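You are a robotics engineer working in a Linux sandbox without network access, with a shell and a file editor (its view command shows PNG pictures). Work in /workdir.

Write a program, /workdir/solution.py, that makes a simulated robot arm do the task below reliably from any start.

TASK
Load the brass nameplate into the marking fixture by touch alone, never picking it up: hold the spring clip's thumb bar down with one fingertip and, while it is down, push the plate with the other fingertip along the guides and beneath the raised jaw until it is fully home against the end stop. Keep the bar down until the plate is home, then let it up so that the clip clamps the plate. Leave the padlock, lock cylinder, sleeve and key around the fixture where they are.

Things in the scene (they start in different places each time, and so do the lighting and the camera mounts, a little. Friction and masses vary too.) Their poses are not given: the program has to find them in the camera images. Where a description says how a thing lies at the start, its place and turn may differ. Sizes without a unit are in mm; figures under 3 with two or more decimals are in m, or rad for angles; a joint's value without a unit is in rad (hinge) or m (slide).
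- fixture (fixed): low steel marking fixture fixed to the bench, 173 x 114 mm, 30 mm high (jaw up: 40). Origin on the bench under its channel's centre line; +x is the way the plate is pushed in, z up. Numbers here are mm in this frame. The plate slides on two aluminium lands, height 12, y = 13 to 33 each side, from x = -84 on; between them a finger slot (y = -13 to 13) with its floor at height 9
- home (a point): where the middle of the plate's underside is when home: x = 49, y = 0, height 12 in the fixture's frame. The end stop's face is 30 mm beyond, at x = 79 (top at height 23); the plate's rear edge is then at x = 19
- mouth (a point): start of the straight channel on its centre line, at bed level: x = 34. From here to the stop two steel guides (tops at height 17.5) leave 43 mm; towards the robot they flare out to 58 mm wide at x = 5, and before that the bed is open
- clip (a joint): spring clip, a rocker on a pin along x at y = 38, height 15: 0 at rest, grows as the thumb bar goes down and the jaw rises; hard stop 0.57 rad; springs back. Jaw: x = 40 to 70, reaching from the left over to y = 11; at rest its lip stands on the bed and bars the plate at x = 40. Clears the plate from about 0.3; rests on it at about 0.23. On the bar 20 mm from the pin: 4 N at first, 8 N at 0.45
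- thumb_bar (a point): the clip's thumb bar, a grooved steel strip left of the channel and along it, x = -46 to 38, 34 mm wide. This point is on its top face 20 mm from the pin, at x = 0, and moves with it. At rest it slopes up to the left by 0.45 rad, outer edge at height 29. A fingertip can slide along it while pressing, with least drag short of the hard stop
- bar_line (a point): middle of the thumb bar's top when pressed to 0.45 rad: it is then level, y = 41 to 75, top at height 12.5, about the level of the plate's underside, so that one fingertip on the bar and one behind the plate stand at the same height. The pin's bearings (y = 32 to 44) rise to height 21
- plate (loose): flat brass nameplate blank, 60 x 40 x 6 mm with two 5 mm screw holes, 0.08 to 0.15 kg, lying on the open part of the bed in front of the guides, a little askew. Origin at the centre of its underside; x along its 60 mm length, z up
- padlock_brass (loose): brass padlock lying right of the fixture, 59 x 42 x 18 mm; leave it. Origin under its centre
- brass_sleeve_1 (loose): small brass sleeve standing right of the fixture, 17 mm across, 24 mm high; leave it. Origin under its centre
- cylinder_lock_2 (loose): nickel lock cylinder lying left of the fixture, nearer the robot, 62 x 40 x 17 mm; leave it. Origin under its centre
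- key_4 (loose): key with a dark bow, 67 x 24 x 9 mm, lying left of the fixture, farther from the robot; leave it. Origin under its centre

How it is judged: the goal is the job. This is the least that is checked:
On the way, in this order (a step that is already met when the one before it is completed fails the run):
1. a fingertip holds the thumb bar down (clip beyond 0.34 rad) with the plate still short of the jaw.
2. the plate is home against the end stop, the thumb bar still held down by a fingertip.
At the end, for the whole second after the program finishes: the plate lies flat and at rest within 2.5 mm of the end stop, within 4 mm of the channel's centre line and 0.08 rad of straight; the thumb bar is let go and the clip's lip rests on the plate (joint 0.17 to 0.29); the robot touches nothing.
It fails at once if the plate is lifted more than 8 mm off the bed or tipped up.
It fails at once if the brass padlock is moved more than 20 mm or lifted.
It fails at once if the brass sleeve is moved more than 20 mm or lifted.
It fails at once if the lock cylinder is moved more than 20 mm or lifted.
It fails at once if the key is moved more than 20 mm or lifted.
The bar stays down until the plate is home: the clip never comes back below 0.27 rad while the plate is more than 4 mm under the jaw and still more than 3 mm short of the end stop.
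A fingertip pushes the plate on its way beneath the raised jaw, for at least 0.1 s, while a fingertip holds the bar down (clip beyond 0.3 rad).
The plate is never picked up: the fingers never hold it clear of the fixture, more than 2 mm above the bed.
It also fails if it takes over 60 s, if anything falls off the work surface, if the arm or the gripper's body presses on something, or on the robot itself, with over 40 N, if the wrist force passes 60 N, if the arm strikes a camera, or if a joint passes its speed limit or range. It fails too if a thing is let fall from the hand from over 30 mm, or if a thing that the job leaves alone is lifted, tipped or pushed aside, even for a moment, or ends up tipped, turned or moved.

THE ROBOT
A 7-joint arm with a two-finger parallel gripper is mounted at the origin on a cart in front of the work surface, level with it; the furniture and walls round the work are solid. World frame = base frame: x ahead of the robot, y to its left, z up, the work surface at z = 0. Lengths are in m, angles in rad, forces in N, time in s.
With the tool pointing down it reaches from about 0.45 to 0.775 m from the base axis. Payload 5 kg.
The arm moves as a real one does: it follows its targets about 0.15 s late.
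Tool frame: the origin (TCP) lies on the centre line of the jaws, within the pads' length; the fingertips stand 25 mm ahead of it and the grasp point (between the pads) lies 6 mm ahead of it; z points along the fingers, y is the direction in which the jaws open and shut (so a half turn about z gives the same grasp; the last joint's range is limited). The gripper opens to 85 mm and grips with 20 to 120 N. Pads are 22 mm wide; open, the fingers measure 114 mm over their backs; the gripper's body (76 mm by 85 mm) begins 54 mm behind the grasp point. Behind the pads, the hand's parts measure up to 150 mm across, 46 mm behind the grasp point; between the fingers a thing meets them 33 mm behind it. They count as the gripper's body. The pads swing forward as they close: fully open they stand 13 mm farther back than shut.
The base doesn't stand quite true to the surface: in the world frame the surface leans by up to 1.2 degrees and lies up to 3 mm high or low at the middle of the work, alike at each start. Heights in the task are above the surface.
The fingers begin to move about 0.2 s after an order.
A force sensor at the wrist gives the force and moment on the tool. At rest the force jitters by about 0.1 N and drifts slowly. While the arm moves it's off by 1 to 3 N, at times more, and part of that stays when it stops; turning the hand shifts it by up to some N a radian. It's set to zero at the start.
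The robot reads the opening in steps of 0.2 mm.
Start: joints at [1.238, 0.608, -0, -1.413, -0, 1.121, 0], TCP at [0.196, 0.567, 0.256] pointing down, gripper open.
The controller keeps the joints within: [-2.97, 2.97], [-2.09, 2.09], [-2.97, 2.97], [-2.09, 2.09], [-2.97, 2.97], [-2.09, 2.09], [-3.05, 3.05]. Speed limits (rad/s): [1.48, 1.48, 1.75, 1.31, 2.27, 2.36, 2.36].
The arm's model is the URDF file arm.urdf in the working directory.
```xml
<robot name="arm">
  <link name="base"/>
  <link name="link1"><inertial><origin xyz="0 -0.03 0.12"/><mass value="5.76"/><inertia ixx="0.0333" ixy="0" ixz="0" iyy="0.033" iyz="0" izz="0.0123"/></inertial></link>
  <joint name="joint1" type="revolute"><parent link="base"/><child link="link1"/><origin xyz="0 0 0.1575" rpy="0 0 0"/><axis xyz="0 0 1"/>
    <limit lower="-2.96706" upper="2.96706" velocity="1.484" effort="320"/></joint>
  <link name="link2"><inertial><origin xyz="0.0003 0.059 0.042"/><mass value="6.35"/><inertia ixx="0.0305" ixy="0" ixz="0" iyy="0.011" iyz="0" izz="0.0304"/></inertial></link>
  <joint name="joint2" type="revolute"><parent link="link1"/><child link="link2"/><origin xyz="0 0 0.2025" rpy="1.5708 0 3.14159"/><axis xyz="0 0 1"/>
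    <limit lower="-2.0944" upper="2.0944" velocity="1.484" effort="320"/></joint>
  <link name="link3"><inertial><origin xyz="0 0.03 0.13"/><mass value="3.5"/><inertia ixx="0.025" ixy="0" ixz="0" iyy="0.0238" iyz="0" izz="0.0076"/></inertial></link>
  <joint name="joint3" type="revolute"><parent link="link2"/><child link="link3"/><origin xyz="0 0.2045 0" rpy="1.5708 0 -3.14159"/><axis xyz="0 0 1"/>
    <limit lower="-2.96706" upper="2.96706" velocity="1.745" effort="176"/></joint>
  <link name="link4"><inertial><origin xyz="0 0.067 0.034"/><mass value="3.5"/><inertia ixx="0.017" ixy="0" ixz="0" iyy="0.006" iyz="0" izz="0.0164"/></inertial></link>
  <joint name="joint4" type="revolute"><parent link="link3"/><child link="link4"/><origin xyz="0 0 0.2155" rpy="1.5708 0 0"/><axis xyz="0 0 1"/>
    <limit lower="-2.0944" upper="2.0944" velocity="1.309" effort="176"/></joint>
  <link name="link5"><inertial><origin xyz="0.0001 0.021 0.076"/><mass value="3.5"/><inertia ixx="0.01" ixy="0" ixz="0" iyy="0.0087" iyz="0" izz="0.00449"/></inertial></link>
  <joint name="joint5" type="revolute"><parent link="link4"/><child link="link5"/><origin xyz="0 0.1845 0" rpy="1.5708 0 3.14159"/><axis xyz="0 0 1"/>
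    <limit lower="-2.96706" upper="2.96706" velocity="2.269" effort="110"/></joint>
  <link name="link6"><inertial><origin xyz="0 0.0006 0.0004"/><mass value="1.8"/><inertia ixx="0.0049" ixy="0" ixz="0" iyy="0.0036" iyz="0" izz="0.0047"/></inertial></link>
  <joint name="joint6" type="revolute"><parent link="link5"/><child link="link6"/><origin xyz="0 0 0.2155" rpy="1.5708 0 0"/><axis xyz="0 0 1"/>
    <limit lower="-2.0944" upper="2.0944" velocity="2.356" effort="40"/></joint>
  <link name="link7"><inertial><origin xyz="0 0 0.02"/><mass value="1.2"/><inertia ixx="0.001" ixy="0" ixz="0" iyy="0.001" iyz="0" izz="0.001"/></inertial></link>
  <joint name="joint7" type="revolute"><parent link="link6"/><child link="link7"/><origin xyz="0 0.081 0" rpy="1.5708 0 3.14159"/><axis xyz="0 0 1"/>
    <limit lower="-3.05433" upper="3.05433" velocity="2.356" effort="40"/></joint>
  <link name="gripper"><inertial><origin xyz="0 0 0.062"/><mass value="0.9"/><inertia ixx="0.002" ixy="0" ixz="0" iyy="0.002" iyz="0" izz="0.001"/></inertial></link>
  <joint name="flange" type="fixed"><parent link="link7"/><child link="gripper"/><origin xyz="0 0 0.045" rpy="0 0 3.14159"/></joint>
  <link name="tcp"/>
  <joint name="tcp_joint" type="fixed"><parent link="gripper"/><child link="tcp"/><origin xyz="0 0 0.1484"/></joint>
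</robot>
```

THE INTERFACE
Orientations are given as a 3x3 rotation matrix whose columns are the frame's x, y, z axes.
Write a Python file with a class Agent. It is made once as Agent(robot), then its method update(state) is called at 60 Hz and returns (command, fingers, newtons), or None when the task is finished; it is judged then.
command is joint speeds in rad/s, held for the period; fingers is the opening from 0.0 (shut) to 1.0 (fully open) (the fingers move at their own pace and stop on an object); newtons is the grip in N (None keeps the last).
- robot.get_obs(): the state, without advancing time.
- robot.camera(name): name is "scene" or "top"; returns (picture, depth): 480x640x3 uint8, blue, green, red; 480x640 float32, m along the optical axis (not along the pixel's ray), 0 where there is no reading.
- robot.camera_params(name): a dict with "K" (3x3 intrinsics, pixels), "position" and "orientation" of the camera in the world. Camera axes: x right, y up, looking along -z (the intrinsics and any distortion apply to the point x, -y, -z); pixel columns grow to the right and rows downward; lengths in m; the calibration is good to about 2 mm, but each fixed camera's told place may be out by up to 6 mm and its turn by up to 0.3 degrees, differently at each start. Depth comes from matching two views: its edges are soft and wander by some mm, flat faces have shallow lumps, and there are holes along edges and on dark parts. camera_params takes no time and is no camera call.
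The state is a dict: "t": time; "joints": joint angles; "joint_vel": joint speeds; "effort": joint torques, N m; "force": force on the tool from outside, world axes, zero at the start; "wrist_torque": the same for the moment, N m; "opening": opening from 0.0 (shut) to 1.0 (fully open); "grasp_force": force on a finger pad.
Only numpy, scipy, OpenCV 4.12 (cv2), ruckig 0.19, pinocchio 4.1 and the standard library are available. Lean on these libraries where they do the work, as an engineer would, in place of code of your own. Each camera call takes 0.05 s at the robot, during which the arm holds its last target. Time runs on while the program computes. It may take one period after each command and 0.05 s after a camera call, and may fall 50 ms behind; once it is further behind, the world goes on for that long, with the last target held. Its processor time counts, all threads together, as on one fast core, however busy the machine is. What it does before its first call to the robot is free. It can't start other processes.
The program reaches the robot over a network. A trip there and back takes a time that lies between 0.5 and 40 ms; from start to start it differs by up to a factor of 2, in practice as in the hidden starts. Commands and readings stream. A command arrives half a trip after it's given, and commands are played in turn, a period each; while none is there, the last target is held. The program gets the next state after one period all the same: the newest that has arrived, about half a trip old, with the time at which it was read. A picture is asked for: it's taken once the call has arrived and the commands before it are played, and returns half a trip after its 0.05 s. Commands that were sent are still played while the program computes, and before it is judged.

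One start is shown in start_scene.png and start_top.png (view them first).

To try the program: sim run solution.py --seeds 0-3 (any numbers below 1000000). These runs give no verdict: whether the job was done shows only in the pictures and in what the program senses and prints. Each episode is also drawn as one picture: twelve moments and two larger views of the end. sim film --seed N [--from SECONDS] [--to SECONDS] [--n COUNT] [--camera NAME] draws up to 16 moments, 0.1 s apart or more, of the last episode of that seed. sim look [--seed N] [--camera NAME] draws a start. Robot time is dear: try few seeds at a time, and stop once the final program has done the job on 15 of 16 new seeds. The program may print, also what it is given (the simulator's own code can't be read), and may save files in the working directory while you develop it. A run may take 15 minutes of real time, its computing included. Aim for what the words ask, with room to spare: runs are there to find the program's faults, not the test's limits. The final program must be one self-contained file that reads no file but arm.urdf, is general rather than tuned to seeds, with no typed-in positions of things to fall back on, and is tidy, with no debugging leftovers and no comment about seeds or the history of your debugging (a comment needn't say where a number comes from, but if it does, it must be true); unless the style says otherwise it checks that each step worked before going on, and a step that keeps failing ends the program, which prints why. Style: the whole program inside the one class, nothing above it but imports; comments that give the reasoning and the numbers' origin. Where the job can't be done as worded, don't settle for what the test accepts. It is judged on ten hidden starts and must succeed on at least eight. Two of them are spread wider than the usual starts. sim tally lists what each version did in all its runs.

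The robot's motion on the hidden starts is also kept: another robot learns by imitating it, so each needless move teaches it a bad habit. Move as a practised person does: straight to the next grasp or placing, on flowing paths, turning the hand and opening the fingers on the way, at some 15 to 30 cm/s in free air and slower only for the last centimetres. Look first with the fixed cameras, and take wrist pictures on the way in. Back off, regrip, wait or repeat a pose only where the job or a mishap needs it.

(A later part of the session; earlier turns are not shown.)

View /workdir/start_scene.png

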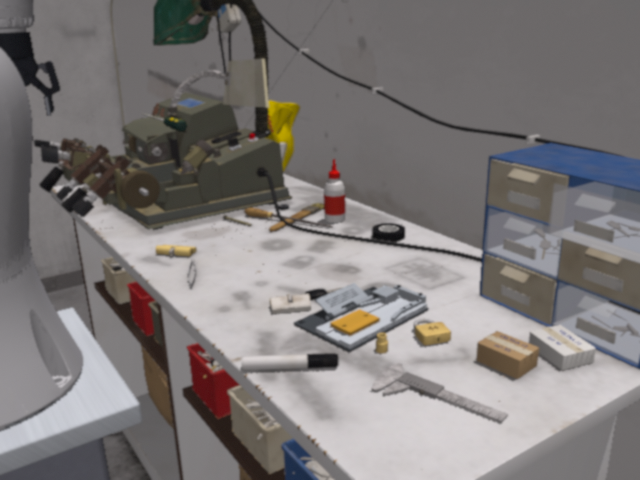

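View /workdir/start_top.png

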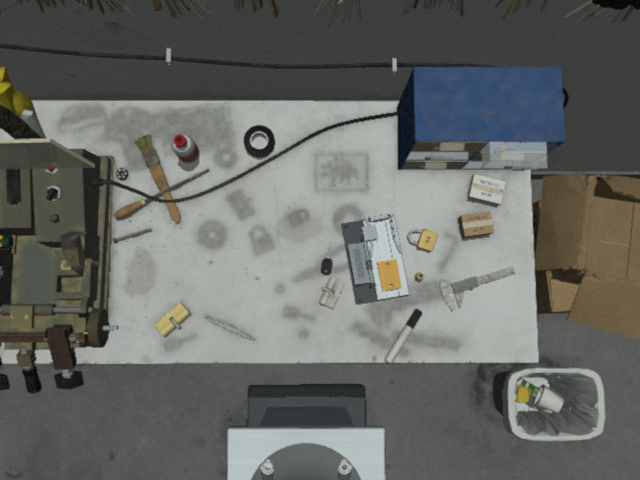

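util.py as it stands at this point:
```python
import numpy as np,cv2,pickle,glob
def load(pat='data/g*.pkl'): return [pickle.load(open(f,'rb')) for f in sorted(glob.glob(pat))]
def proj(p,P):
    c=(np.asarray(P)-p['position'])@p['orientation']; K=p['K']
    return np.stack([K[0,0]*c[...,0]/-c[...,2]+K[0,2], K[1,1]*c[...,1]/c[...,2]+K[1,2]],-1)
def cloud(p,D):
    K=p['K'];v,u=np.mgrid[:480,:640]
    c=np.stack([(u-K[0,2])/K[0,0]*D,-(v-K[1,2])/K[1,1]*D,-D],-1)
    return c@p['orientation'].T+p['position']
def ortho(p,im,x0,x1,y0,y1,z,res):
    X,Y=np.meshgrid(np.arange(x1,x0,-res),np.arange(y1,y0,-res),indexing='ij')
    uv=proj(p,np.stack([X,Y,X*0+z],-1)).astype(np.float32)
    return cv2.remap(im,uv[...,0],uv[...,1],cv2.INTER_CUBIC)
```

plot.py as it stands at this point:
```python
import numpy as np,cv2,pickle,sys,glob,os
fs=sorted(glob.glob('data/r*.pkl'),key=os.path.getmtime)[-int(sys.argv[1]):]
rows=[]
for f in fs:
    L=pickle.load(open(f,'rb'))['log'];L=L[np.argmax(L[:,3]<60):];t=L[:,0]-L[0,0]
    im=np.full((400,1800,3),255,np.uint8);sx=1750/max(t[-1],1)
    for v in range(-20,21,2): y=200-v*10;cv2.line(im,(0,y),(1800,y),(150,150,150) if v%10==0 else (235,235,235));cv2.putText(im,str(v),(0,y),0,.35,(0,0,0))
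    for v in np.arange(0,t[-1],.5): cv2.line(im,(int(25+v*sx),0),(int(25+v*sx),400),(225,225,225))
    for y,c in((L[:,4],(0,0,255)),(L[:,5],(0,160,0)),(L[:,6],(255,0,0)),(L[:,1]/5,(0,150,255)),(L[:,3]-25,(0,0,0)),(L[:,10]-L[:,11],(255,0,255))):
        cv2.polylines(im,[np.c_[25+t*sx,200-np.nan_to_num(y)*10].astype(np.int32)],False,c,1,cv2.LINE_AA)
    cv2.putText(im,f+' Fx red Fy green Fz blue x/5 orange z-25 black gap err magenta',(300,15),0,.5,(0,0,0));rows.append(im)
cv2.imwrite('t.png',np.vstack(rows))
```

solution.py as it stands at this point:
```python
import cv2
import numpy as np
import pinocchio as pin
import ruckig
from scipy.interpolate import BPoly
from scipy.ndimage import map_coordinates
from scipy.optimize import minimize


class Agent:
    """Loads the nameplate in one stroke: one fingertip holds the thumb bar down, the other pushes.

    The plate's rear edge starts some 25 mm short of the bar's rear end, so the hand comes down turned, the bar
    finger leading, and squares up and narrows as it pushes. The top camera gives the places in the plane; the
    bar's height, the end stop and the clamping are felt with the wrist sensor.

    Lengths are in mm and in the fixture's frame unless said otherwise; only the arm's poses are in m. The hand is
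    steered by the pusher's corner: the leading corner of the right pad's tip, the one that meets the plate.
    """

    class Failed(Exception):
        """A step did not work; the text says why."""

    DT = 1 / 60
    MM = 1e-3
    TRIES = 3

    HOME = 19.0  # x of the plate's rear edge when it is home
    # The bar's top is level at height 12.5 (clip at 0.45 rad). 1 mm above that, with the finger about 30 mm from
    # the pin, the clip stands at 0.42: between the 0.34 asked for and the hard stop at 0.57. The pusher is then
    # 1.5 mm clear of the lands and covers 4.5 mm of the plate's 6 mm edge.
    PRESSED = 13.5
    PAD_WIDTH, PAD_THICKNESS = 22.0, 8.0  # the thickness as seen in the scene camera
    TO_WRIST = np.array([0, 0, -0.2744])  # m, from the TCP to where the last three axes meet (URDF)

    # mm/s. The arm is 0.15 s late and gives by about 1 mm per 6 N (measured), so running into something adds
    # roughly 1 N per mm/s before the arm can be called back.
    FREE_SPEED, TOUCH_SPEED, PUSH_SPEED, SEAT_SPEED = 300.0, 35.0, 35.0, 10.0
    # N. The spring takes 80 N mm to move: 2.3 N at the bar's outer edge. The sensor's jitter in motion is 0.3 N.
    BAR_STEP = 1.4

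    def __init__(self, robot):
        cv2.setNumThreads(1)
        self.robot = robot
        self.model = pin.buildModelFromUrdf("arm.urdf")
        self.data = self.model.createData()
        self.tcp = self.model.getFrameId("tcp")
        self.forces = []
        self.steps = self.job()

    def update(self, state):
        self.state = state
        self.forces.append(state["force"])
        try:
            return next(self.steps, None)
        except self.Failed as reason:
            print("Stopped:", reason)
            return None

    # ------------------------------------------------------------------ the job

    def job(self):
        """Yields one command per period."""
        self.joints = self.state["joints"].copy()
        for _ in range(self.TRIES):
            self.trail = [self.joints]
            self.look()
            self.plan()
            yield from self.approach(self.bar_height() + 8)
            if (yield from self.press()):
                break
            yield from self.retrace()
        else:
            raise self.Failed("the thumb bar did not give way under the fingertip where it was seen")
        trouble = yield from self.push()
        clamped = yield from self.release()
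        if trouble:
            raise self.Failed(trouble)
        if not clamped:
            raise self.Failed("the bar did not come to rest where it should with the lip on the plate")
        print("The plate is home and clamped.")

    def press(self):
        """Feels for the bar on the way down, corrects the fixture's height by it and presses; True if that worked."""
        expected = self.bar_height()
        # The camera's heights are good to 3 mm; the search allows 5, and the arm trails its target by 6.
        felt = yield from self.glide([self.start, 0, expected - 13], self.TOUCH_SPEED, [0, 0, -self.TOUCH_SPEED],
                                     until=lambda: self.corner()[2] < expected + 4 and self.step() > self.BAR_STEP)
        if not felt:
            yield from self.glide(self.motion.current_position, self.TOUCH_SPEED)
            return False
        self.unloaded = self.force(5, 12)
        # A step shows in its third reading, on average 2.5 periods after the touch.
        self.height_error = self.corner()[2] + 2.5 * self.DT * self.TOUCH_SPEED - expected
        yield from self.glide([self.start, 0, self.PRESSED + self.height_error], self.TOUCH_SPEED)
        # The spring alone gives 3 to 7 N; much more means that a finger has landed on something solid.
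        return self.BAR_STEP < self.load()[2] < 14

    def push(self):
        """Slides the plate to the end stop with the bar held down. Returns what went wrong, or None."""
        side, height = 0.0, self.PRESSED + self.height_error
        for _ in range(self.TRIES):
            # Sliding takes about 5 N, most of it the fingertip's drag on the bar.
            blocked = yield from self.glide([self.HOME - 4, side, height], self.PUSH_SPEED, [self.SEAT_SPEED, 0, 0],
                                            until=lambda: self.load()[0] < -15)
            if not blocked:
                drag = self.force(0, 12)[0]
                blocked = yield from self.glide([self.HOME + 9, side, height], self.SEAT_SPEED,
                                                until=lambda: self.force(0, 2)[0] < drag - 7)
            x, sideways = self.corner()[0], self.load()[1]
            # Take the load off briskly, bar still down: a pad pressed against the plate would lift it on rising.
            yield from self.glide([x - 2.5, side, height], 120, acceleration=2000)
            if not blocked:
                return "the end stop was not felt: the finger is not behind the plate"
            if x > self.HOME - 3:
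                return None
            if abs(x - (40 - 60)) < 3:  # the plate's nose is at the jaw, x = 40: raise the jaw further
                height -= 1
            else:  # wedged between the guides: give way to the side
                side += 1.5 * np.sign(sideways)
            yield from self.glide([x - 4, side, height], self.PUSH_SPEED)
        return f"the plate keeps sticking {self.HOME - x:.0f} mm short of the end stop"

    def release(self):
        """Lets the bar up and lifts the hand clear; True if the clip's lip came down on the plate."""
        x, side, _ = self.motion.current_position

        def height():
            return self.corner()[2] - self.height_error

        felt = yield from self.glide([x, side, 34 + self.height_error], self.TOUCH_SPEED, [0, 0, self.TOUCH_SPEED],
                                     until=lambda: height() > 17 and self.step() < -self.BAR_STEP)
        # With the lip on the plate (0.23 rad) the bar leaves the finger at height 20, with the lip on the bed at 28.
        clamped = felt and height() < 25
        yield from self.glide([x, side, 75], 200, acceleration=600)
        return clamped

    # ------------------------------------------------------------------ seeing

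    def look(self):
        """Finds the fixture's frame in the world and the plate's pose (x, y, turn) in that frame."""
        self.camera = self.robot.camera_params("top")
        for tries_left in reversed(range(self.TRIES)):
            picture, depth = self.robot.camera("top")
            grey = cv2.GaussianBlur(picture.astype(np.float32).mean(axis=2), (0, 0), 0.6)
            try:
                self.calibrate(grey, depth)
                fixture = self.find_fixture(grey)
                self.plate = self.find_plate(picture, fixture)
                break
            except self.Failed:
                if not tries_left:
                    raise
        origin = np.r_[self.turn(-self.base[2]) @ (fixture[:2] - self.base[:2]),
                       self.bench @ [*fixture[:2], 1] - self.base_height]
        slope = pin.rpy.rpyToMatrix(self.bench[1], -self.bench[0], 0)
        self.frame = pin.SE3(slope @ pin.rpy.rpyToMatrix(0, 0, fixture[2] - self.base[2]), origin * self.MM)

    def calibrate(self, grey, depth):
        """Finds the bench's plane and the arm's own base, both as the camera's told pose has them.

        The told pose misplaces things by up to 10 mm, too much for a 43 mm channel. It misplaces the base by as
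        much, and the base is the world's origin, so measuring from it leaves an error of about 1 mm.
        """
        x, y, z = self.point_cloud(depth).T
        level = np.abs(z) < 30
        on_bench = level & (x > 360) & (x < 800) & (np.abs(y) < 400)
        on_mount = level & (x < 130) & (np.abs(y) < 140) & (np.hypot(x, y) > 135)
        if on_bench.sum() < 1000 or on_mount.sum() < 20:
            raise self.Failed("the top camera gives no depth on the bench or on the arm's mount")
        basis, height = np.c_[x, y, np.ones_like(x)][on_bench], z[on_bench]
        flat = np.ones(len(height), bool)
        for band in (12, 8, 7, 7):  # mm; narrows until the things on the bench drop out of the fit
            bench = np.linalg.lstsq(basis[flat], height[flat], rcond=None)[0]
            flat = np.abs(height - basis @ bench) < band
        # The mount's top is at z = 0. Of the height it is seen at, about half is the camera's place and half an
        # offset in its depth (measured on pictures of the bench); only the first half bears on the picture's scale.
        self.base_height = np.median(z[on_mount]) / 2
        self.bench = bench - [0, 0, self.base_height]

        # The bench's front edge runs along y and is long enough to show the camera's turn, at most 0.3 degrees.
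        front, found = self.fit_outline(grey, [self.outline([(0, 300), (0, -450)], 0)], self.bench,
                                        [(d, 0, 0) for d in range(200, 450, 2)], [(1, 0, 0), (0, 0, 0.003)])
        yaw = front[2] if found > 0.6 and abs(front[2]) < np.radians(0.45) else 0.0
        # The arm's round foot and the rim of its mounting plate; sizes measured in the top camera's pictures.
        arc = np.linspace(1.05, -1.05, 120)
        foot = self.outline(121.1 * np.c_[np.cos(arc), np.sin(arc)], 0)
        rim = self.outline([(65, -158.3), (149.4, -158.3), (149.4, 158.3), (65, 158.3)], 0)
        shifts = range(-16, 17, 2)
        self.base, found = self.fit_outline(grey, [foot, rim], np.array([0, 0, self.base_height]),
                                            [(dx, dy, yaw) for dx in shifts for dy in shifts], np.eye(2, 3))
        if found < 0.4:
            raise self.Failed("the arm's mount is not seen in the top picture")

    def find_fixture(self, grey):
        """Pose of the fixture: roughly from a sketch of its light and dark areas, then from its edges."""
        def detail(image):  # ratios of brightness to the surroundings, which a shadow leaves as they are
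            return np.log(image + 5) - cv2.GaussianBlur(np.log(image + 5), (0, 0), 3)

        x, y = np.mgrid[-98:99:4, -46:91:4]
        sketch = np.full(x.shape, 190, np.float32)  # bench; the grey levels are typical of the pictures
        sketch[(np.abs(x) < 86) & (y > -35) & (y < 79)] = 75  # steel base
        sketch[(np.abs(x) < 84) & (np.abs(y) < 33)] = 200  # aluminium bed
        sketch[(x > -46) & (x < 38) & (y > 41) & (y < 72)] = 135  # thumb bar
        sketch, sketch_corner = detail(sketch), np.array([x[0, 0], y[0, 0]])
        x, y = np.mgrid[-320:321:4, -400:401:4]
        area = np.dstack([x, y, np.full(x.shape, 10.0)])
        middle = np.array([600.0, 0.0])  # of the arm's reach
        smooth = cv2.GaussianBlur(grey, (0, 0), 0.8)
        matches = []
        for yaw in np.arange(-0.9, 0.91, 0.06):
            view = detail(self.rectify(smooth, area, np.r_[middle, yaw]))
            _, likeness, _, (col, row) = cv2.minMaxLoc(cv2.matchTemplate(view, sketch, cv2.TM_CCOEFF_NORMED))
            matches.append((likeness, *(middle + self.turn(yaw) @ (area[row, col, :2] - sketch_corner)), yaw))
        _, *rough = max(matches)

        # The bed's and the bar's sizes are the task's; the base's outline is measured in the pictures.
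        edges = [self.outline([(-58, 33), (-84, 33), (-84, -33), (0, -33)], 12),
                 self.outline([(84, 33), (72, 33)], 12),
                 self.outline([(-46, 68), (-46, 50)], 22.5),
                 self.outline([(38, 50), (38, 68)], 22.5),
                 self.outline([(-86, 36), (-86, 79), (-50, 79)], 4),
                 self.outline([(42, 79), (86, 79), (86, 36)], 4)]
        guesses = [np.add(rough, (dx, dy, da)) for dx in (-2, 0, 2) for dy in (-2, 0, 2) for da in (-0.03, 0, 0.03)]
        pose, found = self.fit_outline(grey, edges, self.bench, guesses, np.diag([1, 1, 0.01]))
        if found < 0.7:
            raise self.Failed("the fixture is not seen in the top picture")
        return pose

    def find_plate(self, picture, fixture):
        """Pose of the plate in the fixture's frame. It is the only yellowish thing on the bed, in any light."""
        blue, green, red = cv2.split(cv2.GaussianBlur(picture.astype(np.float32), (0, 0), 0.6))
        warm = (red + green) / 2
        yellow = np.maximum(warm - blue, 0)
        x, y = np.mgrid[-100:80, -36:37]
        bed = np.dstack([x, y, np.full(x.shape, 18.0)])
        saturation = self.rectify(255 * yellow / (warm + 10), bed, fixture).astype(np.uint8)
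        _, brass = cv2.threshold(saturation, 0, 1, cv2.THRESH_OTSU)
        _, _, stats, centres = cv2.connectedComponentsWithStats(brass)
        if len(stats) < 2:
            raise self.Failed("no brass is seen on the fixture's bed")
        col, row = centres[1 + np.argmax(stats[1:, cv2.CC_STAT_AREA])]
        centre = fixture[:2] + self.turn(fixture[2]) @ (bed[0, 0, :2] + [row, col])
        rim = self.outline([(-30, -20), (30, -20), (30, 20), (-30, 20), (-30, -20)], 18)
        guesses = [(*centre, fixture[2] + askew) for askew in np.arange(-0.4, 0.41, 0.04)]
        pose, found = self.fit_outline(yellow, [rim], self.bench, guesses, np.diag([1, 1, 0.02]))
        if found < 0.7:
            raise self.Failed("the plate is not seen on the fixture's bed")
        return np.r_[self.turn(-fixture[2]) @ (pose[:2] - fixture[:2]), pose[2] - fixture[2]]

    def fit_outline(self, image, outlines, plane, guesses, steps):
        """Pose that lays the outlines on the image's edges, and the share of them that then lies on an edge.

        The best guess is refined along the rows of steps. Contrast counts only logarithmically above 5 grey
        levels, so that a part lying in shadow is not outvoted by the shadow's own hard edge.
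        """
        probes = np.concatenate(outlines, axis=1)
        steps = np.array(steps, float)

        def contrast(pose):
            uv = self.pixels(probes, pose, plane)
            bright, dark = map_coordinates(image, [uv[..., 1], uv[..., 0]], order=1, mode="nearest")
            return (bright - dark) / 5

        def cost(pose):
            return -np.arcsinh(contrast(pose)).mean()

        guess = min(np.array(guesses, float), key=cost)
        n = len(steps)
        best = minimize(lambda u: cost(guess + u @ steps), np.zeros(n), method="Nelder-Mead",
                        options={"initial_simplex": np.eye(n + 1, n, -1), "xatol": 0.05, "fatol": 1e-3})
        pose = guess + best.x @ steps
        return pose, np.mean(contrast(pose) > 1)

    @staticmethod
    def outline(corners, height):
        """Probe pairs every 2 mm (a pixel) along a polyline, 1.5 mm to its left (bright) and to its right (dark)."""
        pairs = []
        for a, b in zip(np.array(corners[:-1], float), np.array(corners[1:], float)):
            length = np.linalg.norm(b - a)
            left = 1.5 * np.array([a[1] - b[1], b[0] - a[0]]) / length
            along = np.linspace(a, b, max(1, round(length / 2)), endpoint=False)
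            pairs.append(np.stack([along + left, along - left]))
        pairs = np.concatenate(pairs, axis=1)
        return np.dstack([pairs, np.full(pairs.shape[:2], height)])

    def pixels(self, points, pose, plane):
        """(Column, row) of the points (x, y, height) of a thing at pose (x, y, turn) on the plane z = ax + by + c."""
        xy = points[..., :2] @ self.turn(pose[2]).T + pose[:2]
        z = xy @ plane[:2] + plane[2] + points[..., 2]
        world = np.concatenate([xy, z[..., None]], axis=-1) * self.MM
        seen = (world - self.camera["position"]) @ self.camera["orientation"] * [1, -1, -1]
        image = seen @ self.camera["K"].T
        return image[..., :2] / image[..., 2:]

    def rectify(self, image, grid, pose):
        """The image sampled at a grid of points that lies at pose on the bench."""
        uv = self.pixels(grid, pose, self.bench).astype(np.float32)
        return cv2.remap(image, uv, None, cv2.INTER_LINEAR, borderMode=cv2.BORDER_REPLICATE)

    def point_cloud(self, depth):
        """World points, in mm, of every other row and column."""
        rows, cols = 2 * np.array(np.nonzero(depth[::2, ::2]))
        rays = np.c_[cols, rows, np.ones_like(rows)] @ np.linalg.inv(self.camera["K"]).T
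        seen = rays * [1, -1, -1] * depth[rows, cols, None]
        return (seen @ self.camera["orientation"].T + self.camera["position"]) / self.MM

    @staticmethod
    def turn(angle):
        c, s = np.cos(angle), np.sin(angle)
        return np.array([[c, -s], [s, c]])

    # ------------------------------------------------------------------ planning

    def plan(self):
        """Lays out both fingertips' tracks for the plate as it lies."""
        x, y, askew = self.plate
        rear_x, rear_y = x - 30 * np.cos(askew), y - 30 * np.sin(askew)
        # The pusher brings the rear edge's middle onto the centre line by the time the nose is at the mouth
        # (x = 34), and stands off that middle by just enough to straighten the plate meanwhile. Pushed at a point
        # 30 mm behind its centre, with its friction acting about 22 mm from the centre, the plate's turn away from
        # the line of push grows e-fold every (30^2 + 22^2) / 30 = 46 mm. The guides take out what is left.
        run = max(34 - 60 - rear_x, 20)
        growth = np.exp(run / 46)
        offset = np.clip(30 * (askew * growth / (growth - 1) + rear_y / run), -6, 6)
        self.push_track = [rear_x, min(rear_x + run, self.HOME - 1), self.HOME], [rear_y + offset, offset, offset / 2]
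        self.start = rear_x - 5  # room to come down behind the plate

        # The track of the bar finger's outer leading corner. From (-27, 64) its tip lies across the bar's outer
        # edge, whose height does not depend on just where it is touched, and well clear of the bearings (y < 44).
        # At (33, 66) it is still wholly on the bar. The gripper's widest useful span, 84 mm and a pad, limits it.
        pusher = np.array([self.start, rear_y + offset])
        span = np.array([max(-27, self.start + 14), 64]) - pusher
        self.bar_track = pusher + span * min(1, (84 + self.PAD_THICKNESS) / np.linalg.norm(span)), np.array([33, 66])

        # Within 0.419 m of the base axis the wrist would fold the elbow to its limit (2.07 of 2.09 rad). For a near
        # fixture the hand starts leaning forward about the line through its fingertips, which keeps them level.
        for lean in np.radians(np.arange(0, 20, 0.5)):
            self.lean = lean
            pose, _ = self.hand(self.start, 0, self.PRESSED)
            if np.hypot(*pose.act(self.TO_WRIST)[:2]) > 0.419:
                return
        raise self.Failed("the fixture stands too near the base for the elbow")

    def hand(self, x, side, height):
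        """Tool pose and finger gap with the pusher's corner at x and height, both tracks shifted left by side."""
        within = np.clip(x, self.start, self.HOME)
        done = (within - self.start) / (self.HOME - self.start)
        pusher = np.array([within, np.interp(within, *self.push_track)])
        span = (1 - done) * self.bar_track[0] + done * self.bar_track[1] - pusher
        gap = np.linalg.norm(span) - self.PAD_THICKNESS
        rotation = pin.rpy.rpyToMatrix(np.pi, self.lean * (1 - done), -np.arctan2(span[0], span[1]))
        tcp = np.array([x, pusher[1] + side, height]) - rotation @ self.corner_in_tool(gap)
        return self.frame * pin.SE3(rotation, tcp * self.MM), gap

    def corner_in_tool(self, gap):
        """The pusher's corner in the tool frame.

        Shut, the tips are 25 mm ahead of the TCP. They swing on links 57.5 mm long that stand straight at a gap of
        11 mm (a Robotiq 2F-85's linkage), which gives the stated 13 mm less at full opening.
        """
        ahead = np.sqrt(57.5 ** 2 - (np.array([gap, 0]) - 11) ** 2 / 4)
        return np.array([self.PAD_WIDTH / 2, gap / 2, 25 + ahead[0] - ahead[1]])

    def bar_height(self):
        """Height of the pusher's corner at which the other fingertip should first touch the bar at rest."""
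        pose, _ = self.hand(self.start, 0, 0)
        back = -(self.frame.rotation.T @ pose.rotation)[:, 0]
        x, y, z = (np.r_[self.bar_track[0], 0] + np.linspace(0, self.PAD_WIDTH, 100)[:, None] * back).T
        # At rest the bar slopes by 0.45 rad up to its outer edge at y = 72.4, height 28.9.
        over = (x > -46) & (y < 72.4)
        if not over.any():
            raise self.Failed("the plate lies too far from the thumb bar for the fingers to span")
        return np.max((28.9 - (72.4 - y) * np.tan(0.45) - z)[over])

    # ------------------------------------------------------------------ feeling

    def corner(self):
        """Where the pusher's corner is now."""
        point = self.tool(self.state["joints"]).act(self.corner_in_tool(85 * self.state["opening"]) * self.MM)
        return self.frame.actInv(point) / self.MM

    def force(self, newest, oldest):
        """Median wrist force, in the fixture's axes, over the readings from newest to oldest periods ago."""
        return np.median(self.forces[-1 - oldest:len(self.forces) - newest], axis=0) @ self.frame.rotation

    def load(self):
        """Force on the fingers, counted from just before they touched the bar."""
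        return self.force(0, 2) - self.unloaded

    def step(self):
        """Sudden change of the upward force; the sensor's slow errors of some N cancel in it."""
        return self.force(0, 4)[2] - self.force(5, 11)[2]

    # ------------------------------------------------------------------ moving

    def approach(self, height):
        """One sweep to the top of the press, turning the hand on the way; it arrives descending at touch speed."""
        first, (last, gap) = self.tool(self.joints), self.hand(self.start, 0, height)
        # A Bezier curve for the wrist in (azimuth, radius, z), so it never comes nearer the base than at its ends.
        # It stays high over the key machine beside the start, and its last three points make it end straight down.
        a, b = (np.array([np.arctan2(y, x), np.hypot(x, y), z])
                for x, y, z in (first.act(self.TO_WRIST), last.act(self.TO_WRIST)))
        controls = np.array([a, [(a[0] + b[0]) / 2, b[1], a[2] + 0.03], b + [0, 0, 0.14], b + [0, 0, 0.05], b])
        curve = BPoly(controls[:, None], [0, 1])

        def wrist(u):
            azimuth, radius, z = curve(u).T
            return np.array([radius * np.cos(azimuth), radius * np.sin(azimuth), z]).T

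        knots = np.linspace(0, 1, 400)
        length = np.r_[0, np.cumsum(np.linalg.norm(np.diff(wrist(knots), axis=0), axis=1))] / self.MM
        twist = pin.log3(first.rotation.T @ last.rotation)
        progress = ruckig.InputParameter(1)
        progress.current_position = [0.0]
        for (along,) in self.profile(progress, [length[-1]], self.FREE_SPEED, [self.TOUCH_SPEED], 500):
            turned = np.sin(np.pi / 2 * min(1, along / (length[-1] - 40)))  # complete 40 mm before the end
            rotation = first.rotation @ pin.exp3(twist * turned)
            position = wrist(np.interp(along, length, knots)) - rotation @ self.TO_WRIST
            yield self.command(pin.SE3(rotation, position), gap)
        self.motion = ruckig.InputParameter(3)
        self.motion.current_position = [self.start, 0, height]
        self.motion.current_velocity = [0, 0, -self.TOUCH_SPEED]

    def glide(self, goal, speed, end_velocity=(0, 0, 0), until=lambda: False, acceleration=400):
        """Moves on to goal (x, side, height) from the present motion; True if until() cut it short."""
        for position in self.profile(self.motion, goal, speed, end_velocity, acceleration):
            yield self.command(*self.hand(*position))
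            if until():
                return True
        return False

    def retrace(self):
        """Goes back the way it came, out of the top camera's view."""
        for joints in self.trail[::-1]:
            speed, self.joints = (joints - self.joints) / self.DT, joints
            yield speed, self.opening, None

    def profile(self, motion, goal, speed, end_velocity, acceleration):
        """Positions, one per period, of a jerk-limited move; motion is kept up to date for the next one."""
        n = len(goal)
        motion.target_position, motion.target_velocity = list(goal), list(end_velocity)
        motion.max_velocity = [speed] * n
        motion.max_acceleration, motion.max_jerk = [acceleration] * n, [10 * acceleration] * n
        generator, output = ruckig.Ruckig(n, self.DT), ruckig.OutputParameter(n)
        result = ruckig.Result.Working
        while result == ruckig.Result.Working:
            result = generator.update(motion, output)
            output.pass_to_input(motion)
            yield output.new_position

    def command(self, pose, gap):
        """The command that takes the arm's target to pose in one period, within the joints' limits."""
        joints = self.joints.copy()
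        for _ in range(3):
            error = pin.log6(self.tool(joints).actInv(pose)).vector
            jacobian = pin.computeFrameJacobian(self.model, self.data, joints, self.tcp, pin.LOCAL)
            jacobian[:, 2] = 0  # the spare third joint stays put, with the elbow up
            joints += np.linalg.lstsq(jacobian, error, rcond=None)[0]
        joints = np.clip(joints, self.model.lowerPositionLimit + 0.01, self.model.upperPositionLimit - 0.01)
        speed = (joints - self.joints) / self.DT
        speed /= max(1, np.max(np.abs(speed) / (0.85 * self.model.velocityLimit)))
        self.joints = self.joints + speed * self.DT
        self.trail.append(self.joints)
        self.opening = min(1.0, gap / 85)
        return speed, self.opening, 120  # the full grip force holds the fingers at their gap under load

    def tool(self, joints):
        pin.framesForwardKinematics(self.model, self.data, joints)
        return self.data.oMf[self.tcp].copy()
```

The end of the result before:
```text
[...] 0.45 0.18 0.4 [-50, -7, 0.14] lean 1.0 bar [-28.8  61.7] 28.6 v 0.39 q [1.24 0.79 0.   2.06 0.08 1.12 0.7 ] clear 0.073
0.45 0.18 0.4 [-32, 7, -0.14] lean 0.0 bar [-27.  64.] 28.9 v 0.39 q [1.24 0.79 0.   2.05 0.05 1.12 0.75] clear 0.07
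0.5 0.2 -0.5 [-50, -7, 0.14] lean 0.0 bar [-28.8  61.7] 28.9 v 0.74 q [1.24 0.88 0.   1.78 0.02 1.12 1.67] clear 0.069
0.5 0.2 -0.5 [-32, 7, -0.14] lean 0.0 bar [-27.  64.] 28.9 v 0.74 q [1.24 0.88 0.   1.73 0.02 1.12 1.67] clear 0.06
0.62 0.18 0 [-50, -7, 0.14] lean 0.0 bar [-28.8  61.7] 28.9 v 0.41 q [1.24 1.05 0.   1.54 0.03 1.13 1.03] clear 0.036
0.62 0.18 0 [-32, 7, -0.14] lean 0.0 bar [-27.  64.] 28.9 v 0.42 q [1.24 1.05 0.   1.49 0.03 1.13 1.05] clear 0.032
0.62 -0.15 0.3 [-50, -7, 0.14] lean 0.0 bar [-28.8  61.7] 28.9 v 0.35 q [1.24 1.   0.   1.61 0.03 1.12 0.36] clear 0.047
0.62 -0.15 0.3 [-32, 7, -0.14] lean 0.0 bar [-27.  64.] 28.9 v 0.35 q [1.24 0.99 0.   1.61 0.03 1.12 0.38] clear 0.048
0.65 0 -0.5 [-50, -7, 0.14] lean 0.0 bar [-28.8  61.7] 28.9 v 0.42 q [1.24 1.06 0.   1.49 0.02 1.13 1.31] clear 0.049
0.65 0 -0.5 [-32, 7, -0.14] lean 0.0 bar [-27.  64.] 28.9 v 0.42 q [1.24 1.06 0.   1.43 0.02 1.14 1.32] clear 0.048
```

```bash
cd /workdir; cat > mf.py <<'E'
from util import *
from solution import Agent
class A(Agent):
    def fit_outline(s,*a):
        r=Agent.fit_outline(s,*a);s.f.append(r[1]);s.p=r[0];return r
for d in load():
    o=[]
    for k in(1,.7,.5):
        a=A(None);a.f=[];a.camera=d['top_p'];g=cv2.GaussianBlur(d['top'][0][0].astype(np.float32).mean(2)*k+np.random.normal(0,1.3,(480,640)).astype(np.float32)*(k<1),(0,0),.6)
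        try:a.calibrate(g,d['top'][0][1])
        except Agent.Failed:pass
        o+=[a.f[1],*a.p[:2]]
    print(np.round(o,2))
E
python mf.py; cat solution.py wrap.txt > dev.py; sim run dev.py --seeds 16-19 && python plot.py 4
```

View /workdir/t.png

```text
[ 1.   -3.64  7.5   1.   -3.66  7.54  1.   -3.65  7.5 ]
[ 0.83 -0.8  -6.8   0.74 -0.82 -6.8   0.7  -0.8  -6.63]
[1.   3.64 2.25 1.   3.64 2.28 0.97 3.64 2.29]
[0.92 4.46 3.06 0.86 4.46 3.09 0.83 4.47 3.  ]
[1.   0.25 1.71 1.   0.25 1.71 1.   0.27 1.75]
[ 1.   -4.58  4.34  1.   -4.58  4.34  1.   -4.59  4.38]
[0.93 1.88 5.57 0.86 1.89 5.69 0.76 1.86 5.7 ]
[ 1.   -3.06 -4.73  1.   -3.09 -4.71  1.   -3.07 -4.68]
[1.   7.28 4.   1.   7.31 3.99 1.   7.27 4.  ]
[ 1.   -1.06 -1.26  1.   -1.03 -1.25  1.   -1.06 -1.27]
[ 0.95 -1.68  4.08  0.91 -1.69  4.15  0.87 -1.7   4.1 ]
[ 1.   -7.83 -0.54  1.   -7.84 -0.55  0.99 -7.78 -0.52]
[ 1.   -0.7   2.87  1.   -0.71  2.87  1.   -0.69  2.89]
[1.   1.2  6.16 1.   1.21 6.12 1.   1.21 6.12]
[1.   3.8  5.97 1.   3.82 6.   0.94 3.81 6.01]
[ 1.    0.32 -3.48  1.    0.32 -3.51  1.    0.32 -3.48]
[1.   0.88 3.39 1.   0.91 3.44 0.99 0.89 3.35]
[ 1.   -4.99  3.98  1.   -4.99  3.96  1.   -4.98  3.96]
[1.   3.74 2.64 1.   3.74 2.65 1.   3.77 2.64]
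[ 1.    2.1  -1.39  1.    2.1  -1.39  0.99  2.08 -1.4 ]
seed 16: ran (10.53 s, 0.17 s of it while the program computed)
  peaks (forces smoothed over 0.04 s; joint_speed as a share of its limit): {'wrist_N': 19.82, 'joint_speed': 0.35}
  printed:
    The plate is home and clamped.
    log 367298 fixture [ 0.601 -0.108 -0.002] plate [-38.74  -4.69   0.06] lean 0.0
seed 17: ran (10.63 s, 0.11 s of it while the program computed)
  peaks (forces smoothed over 0.04 s; joint_speed as a share of its limit): {'wrist_N': 24.52, 'joint_speed': 0.4}
  printed:
    The plate is home and clamped.
    log 390405 fixture [ 0.513 -0.117 -0.003] plate [-4.375e+01 -1.650e+00  2.000e-02] lean 0.0
seed 18: ran (9.87 s, 0.09 s of it while the program computed)
  peaks (forces smoothed over 0.04 s; joint_speed as a share of its limit): {'wrist_N': 22.31, 'joint_speed': 0.4}
  printed:
    The plate is home and clamped.
    log 364335 fixture [ 0.498 -0.016 -0.002] plate [-3.478e+01 -6.000e-02  2.000e-02] lean 0.0
seed 19: ran (9.81 s, 0.08 s of it while the program computed)
  peaks (forces smoothed over 0.04 s; joint_speed as a share of its limit): {'wrist_N': 21.56, 'joint_speed': 0.54}
  printed:
    The plate is home and clamped.
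    log 374858 fixture [0.519 0.123 0.004] plate [-4.27e+01  1.24e+00  1.00e-02] lean 0.0
seed 16 drawn, picture: /workdir/pics/film_26_16.png
seed 17 drawn, picture: /workdir/pics/film_26_17.png
seed 18 drawn, picture: /workdir/pics/film_26_18.png
seed 19 drawn, picture: /workdir/pics/film_26_19.png
4 run
```

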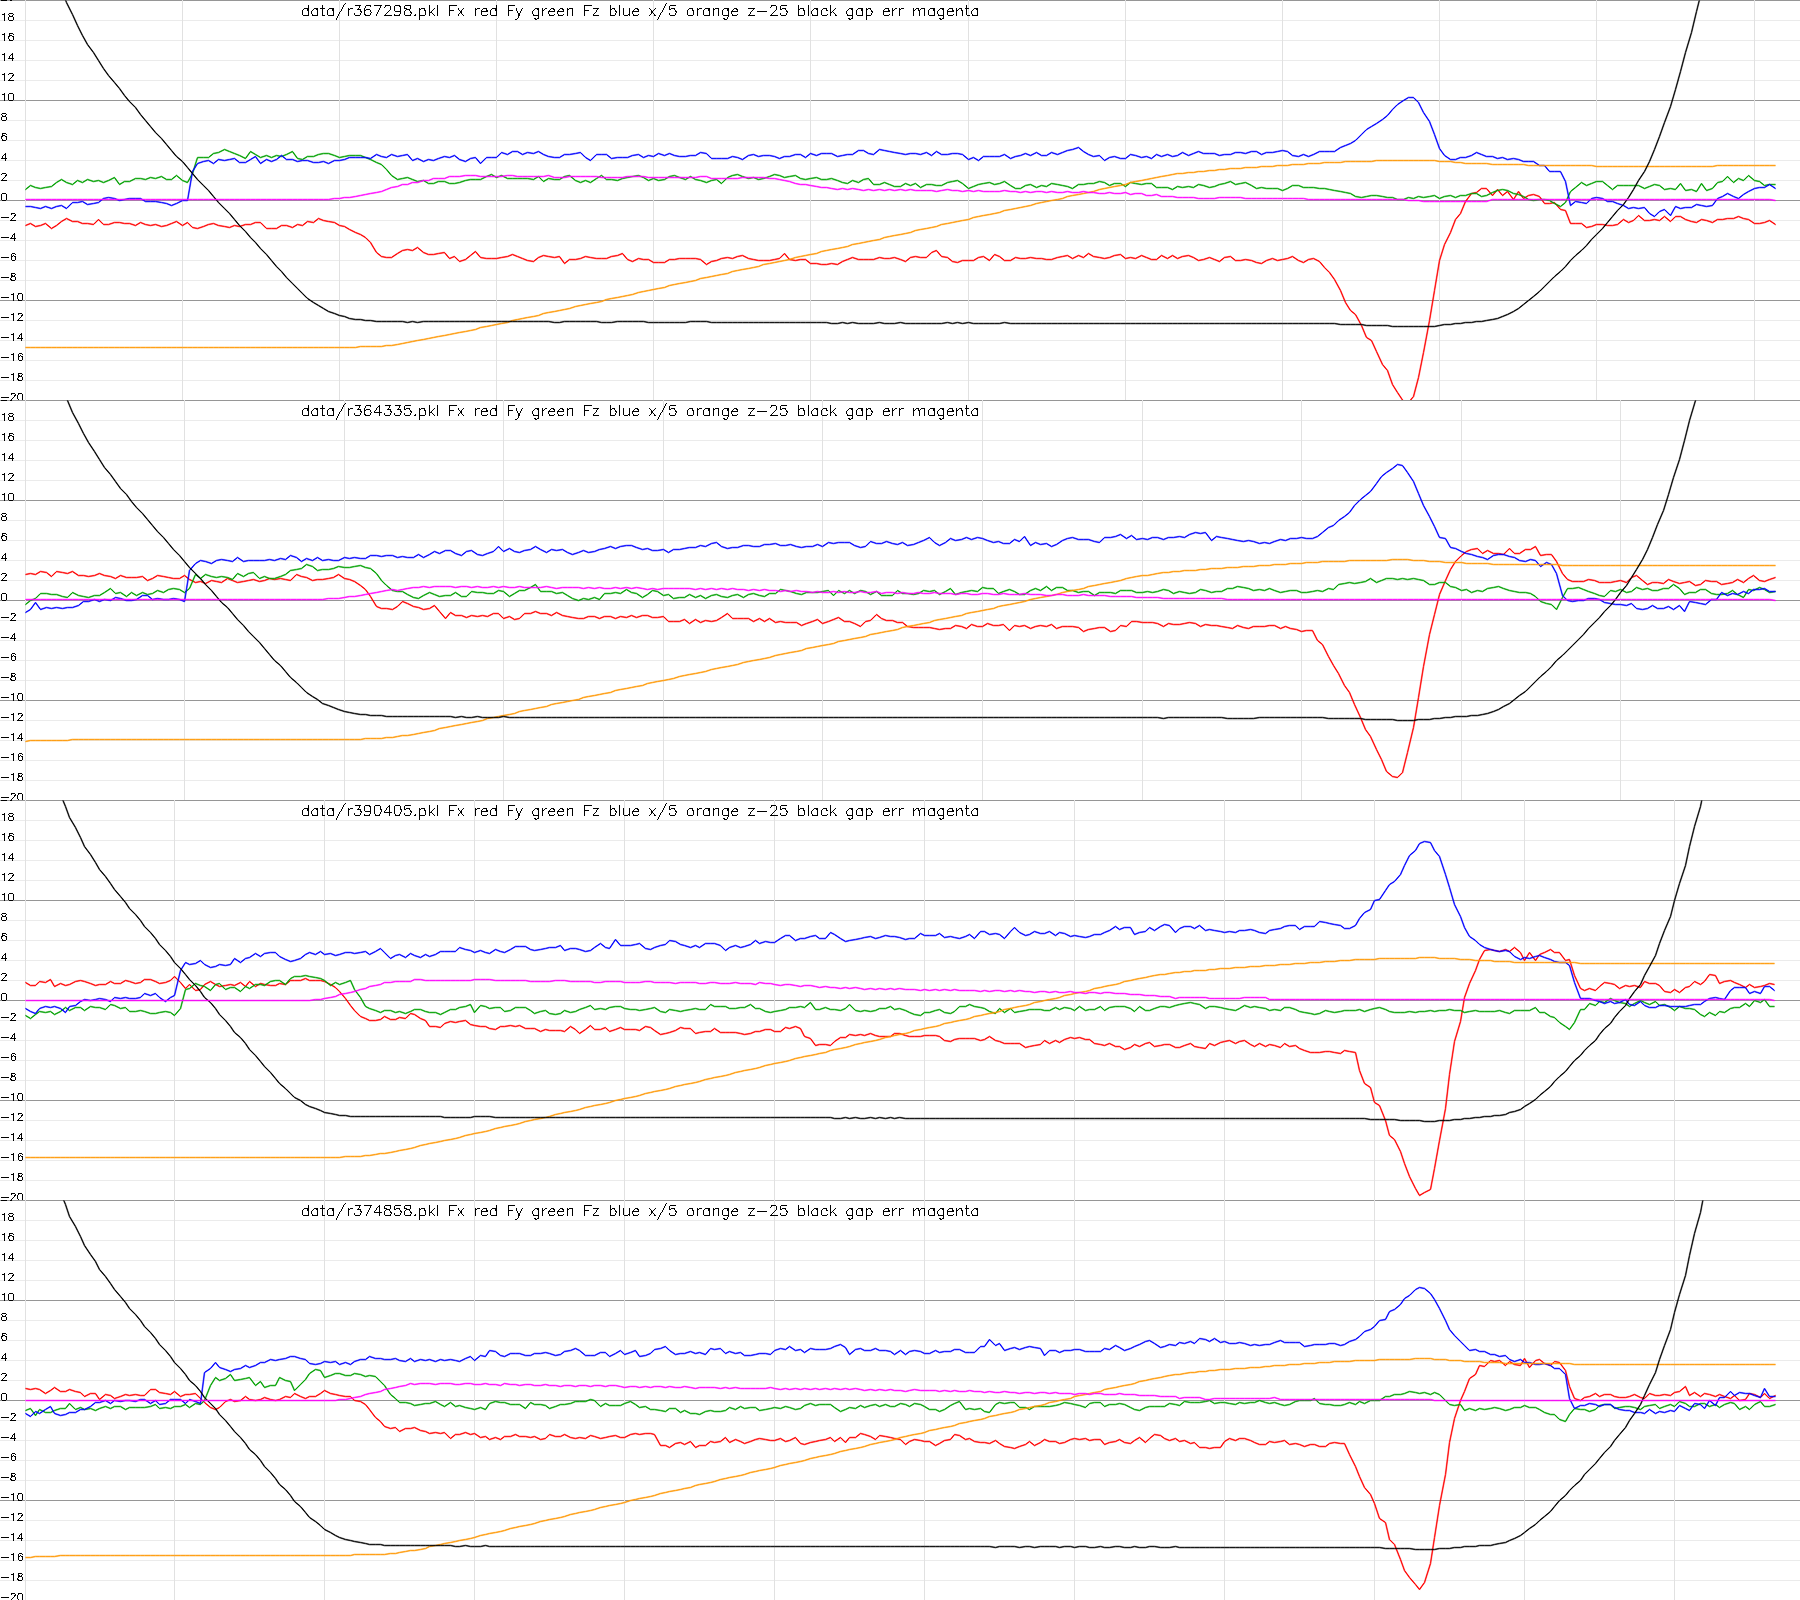

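```bash
cd /workdir; python - <<'E'
s=open('solution.py').read()
s=s.replace("self.approach(self.bar_height() + 8)","self.approach(self.bar_height() + 10)")
s=s.replace("# The camera's heights are good to 3 mm; the search allows 5, and the arm trails its target by 6.","# The camera's heights are good to about 3 mm; the search allows twice that, and the arm trails by 6 mm more.")
s=s.replace("expected - 13]","expected - 14]").replace("< expected + 4 and","< expected + 6 and")
open('solution.py','w').write(s)
E
cat > ends.py <<'E'
from util import *
import sys,os
fs=sorted(glob.glob('data/r*.pkl'),key=os.path.getmtime)[-int(sys.argv[1]):];out=[]
for f in fs:
    d=pickle.load(open(f,'rb'));L=d['log'];F=d['frame']
    u,v=proj(d['scene_p'],(F@[.02,0,.02,1])[:3]).astype(int)
    im=d['scene'][0][v-45:v+45,u-80:u+70];im=(255*(im/255.)**.7).astype(np.uint8);im=cv2.resize(im,None,fx=3,fy=3,interpolation=cv2.INTER_CUBIC);cv2.putText(im,f[6:12],(5,15),0,.5,(0,0,255));out.append(im)
    k=np.argmin(L[:,4]);drag=np.median(L[k-40:k-22,4]);j=k
    while L[j,4]<drag-1:j-=1
    push=(L[:,1]>-55)&(np.arange(len(L))<j)&(L[:,3]<25);h=np.median(L[push,3]);i0=np.argmax(L[:,3]<h+19);z=np.median(L[i0-4:i0+2,4:7],0)
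    r=k+15+np.argmin(L[k+17:,6]-L[k+15:-2,6]+100*(L[k+15:-2,3]<h+2))+1
    print(f[6:12],'h err %.1f stop x %.1f  drag max %.1f Fz %.1f..%.1f |Fy| %.1f release %.1f q4 %.3f T %.1f'%(h-13.5,L[j,1],(z[0]-L[push,4]).max(),(L[push,6]-z[2]).min(),(L[push,6]-z[2]).max(),abs(L[push,5]-z[1]).max(),L[r,3]-h+13.5,L[:,15].min(),L[-1,0]))
while len(out)%4:out.append(out[0]*0)
cv2.imwrite('s.png',np.vstack([np.hstack(out[k:k+4]) for k in range(0,len(out),4)]))
E
cat solution.py wrap.txt > dev.py; sim run dev.py --seeds 13 && python plot.py 1; python ends.py 6
```

View /workdir/t.png

View /workdir/s.png

```text
seed 13: ran (10.52 s, 0.12 s of it while the program computed)
  peaks (forces smoothed over 0.04 s; joint_speed as a share of its limit): {'wrist_N': 20.42, 'joint_speed': 0.42}
  printed:
    The plate is home and clamped.
    log 393531 fixture [ 0.461 -0.066  0.   ] plate [-45.34   2.97  -0.08] lean 4.5
seed 13 drawn, picture: /workdir/pics/film_27_13.png
1 run
394741 h err 0.1 stop x 18.2  drag max 5.6 Fz 4.3..6.1 |Fy| 1.6 release 19.4 q4 -2.009 T 10.3
367298 h err -0.8 stop x 18.6  drag max 4.0 Fz 4.1..5.4 |Fy| 1.2 release 19.2 q4 -1.678 T 9.2
364335 h err -0.3 stop x 18.8  drag max 5.4 Fz 4.4..6.6 |Fy| 0.9 release 19.2 q4 -1.972 T 8.5
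390405 h err -0.3 stop x 20.1  drag max 7.2 Fz 4.5..7.5 |Fy| 0.9 release 19.2 q4 -1.944 T 9.3
374858 h err -3.2 stop x 19.3  drag max 5.6 Fz 4.4..6.1 |Fy| 0.8 release 19.1 q4 -1.830 T 8.4
393531 h err -3.0 stop x 19.2  drag max 7.0 Fz 4.4..6.2 |Fy| 1.3 release 19.2 q4 -2.064 T 9.2
```

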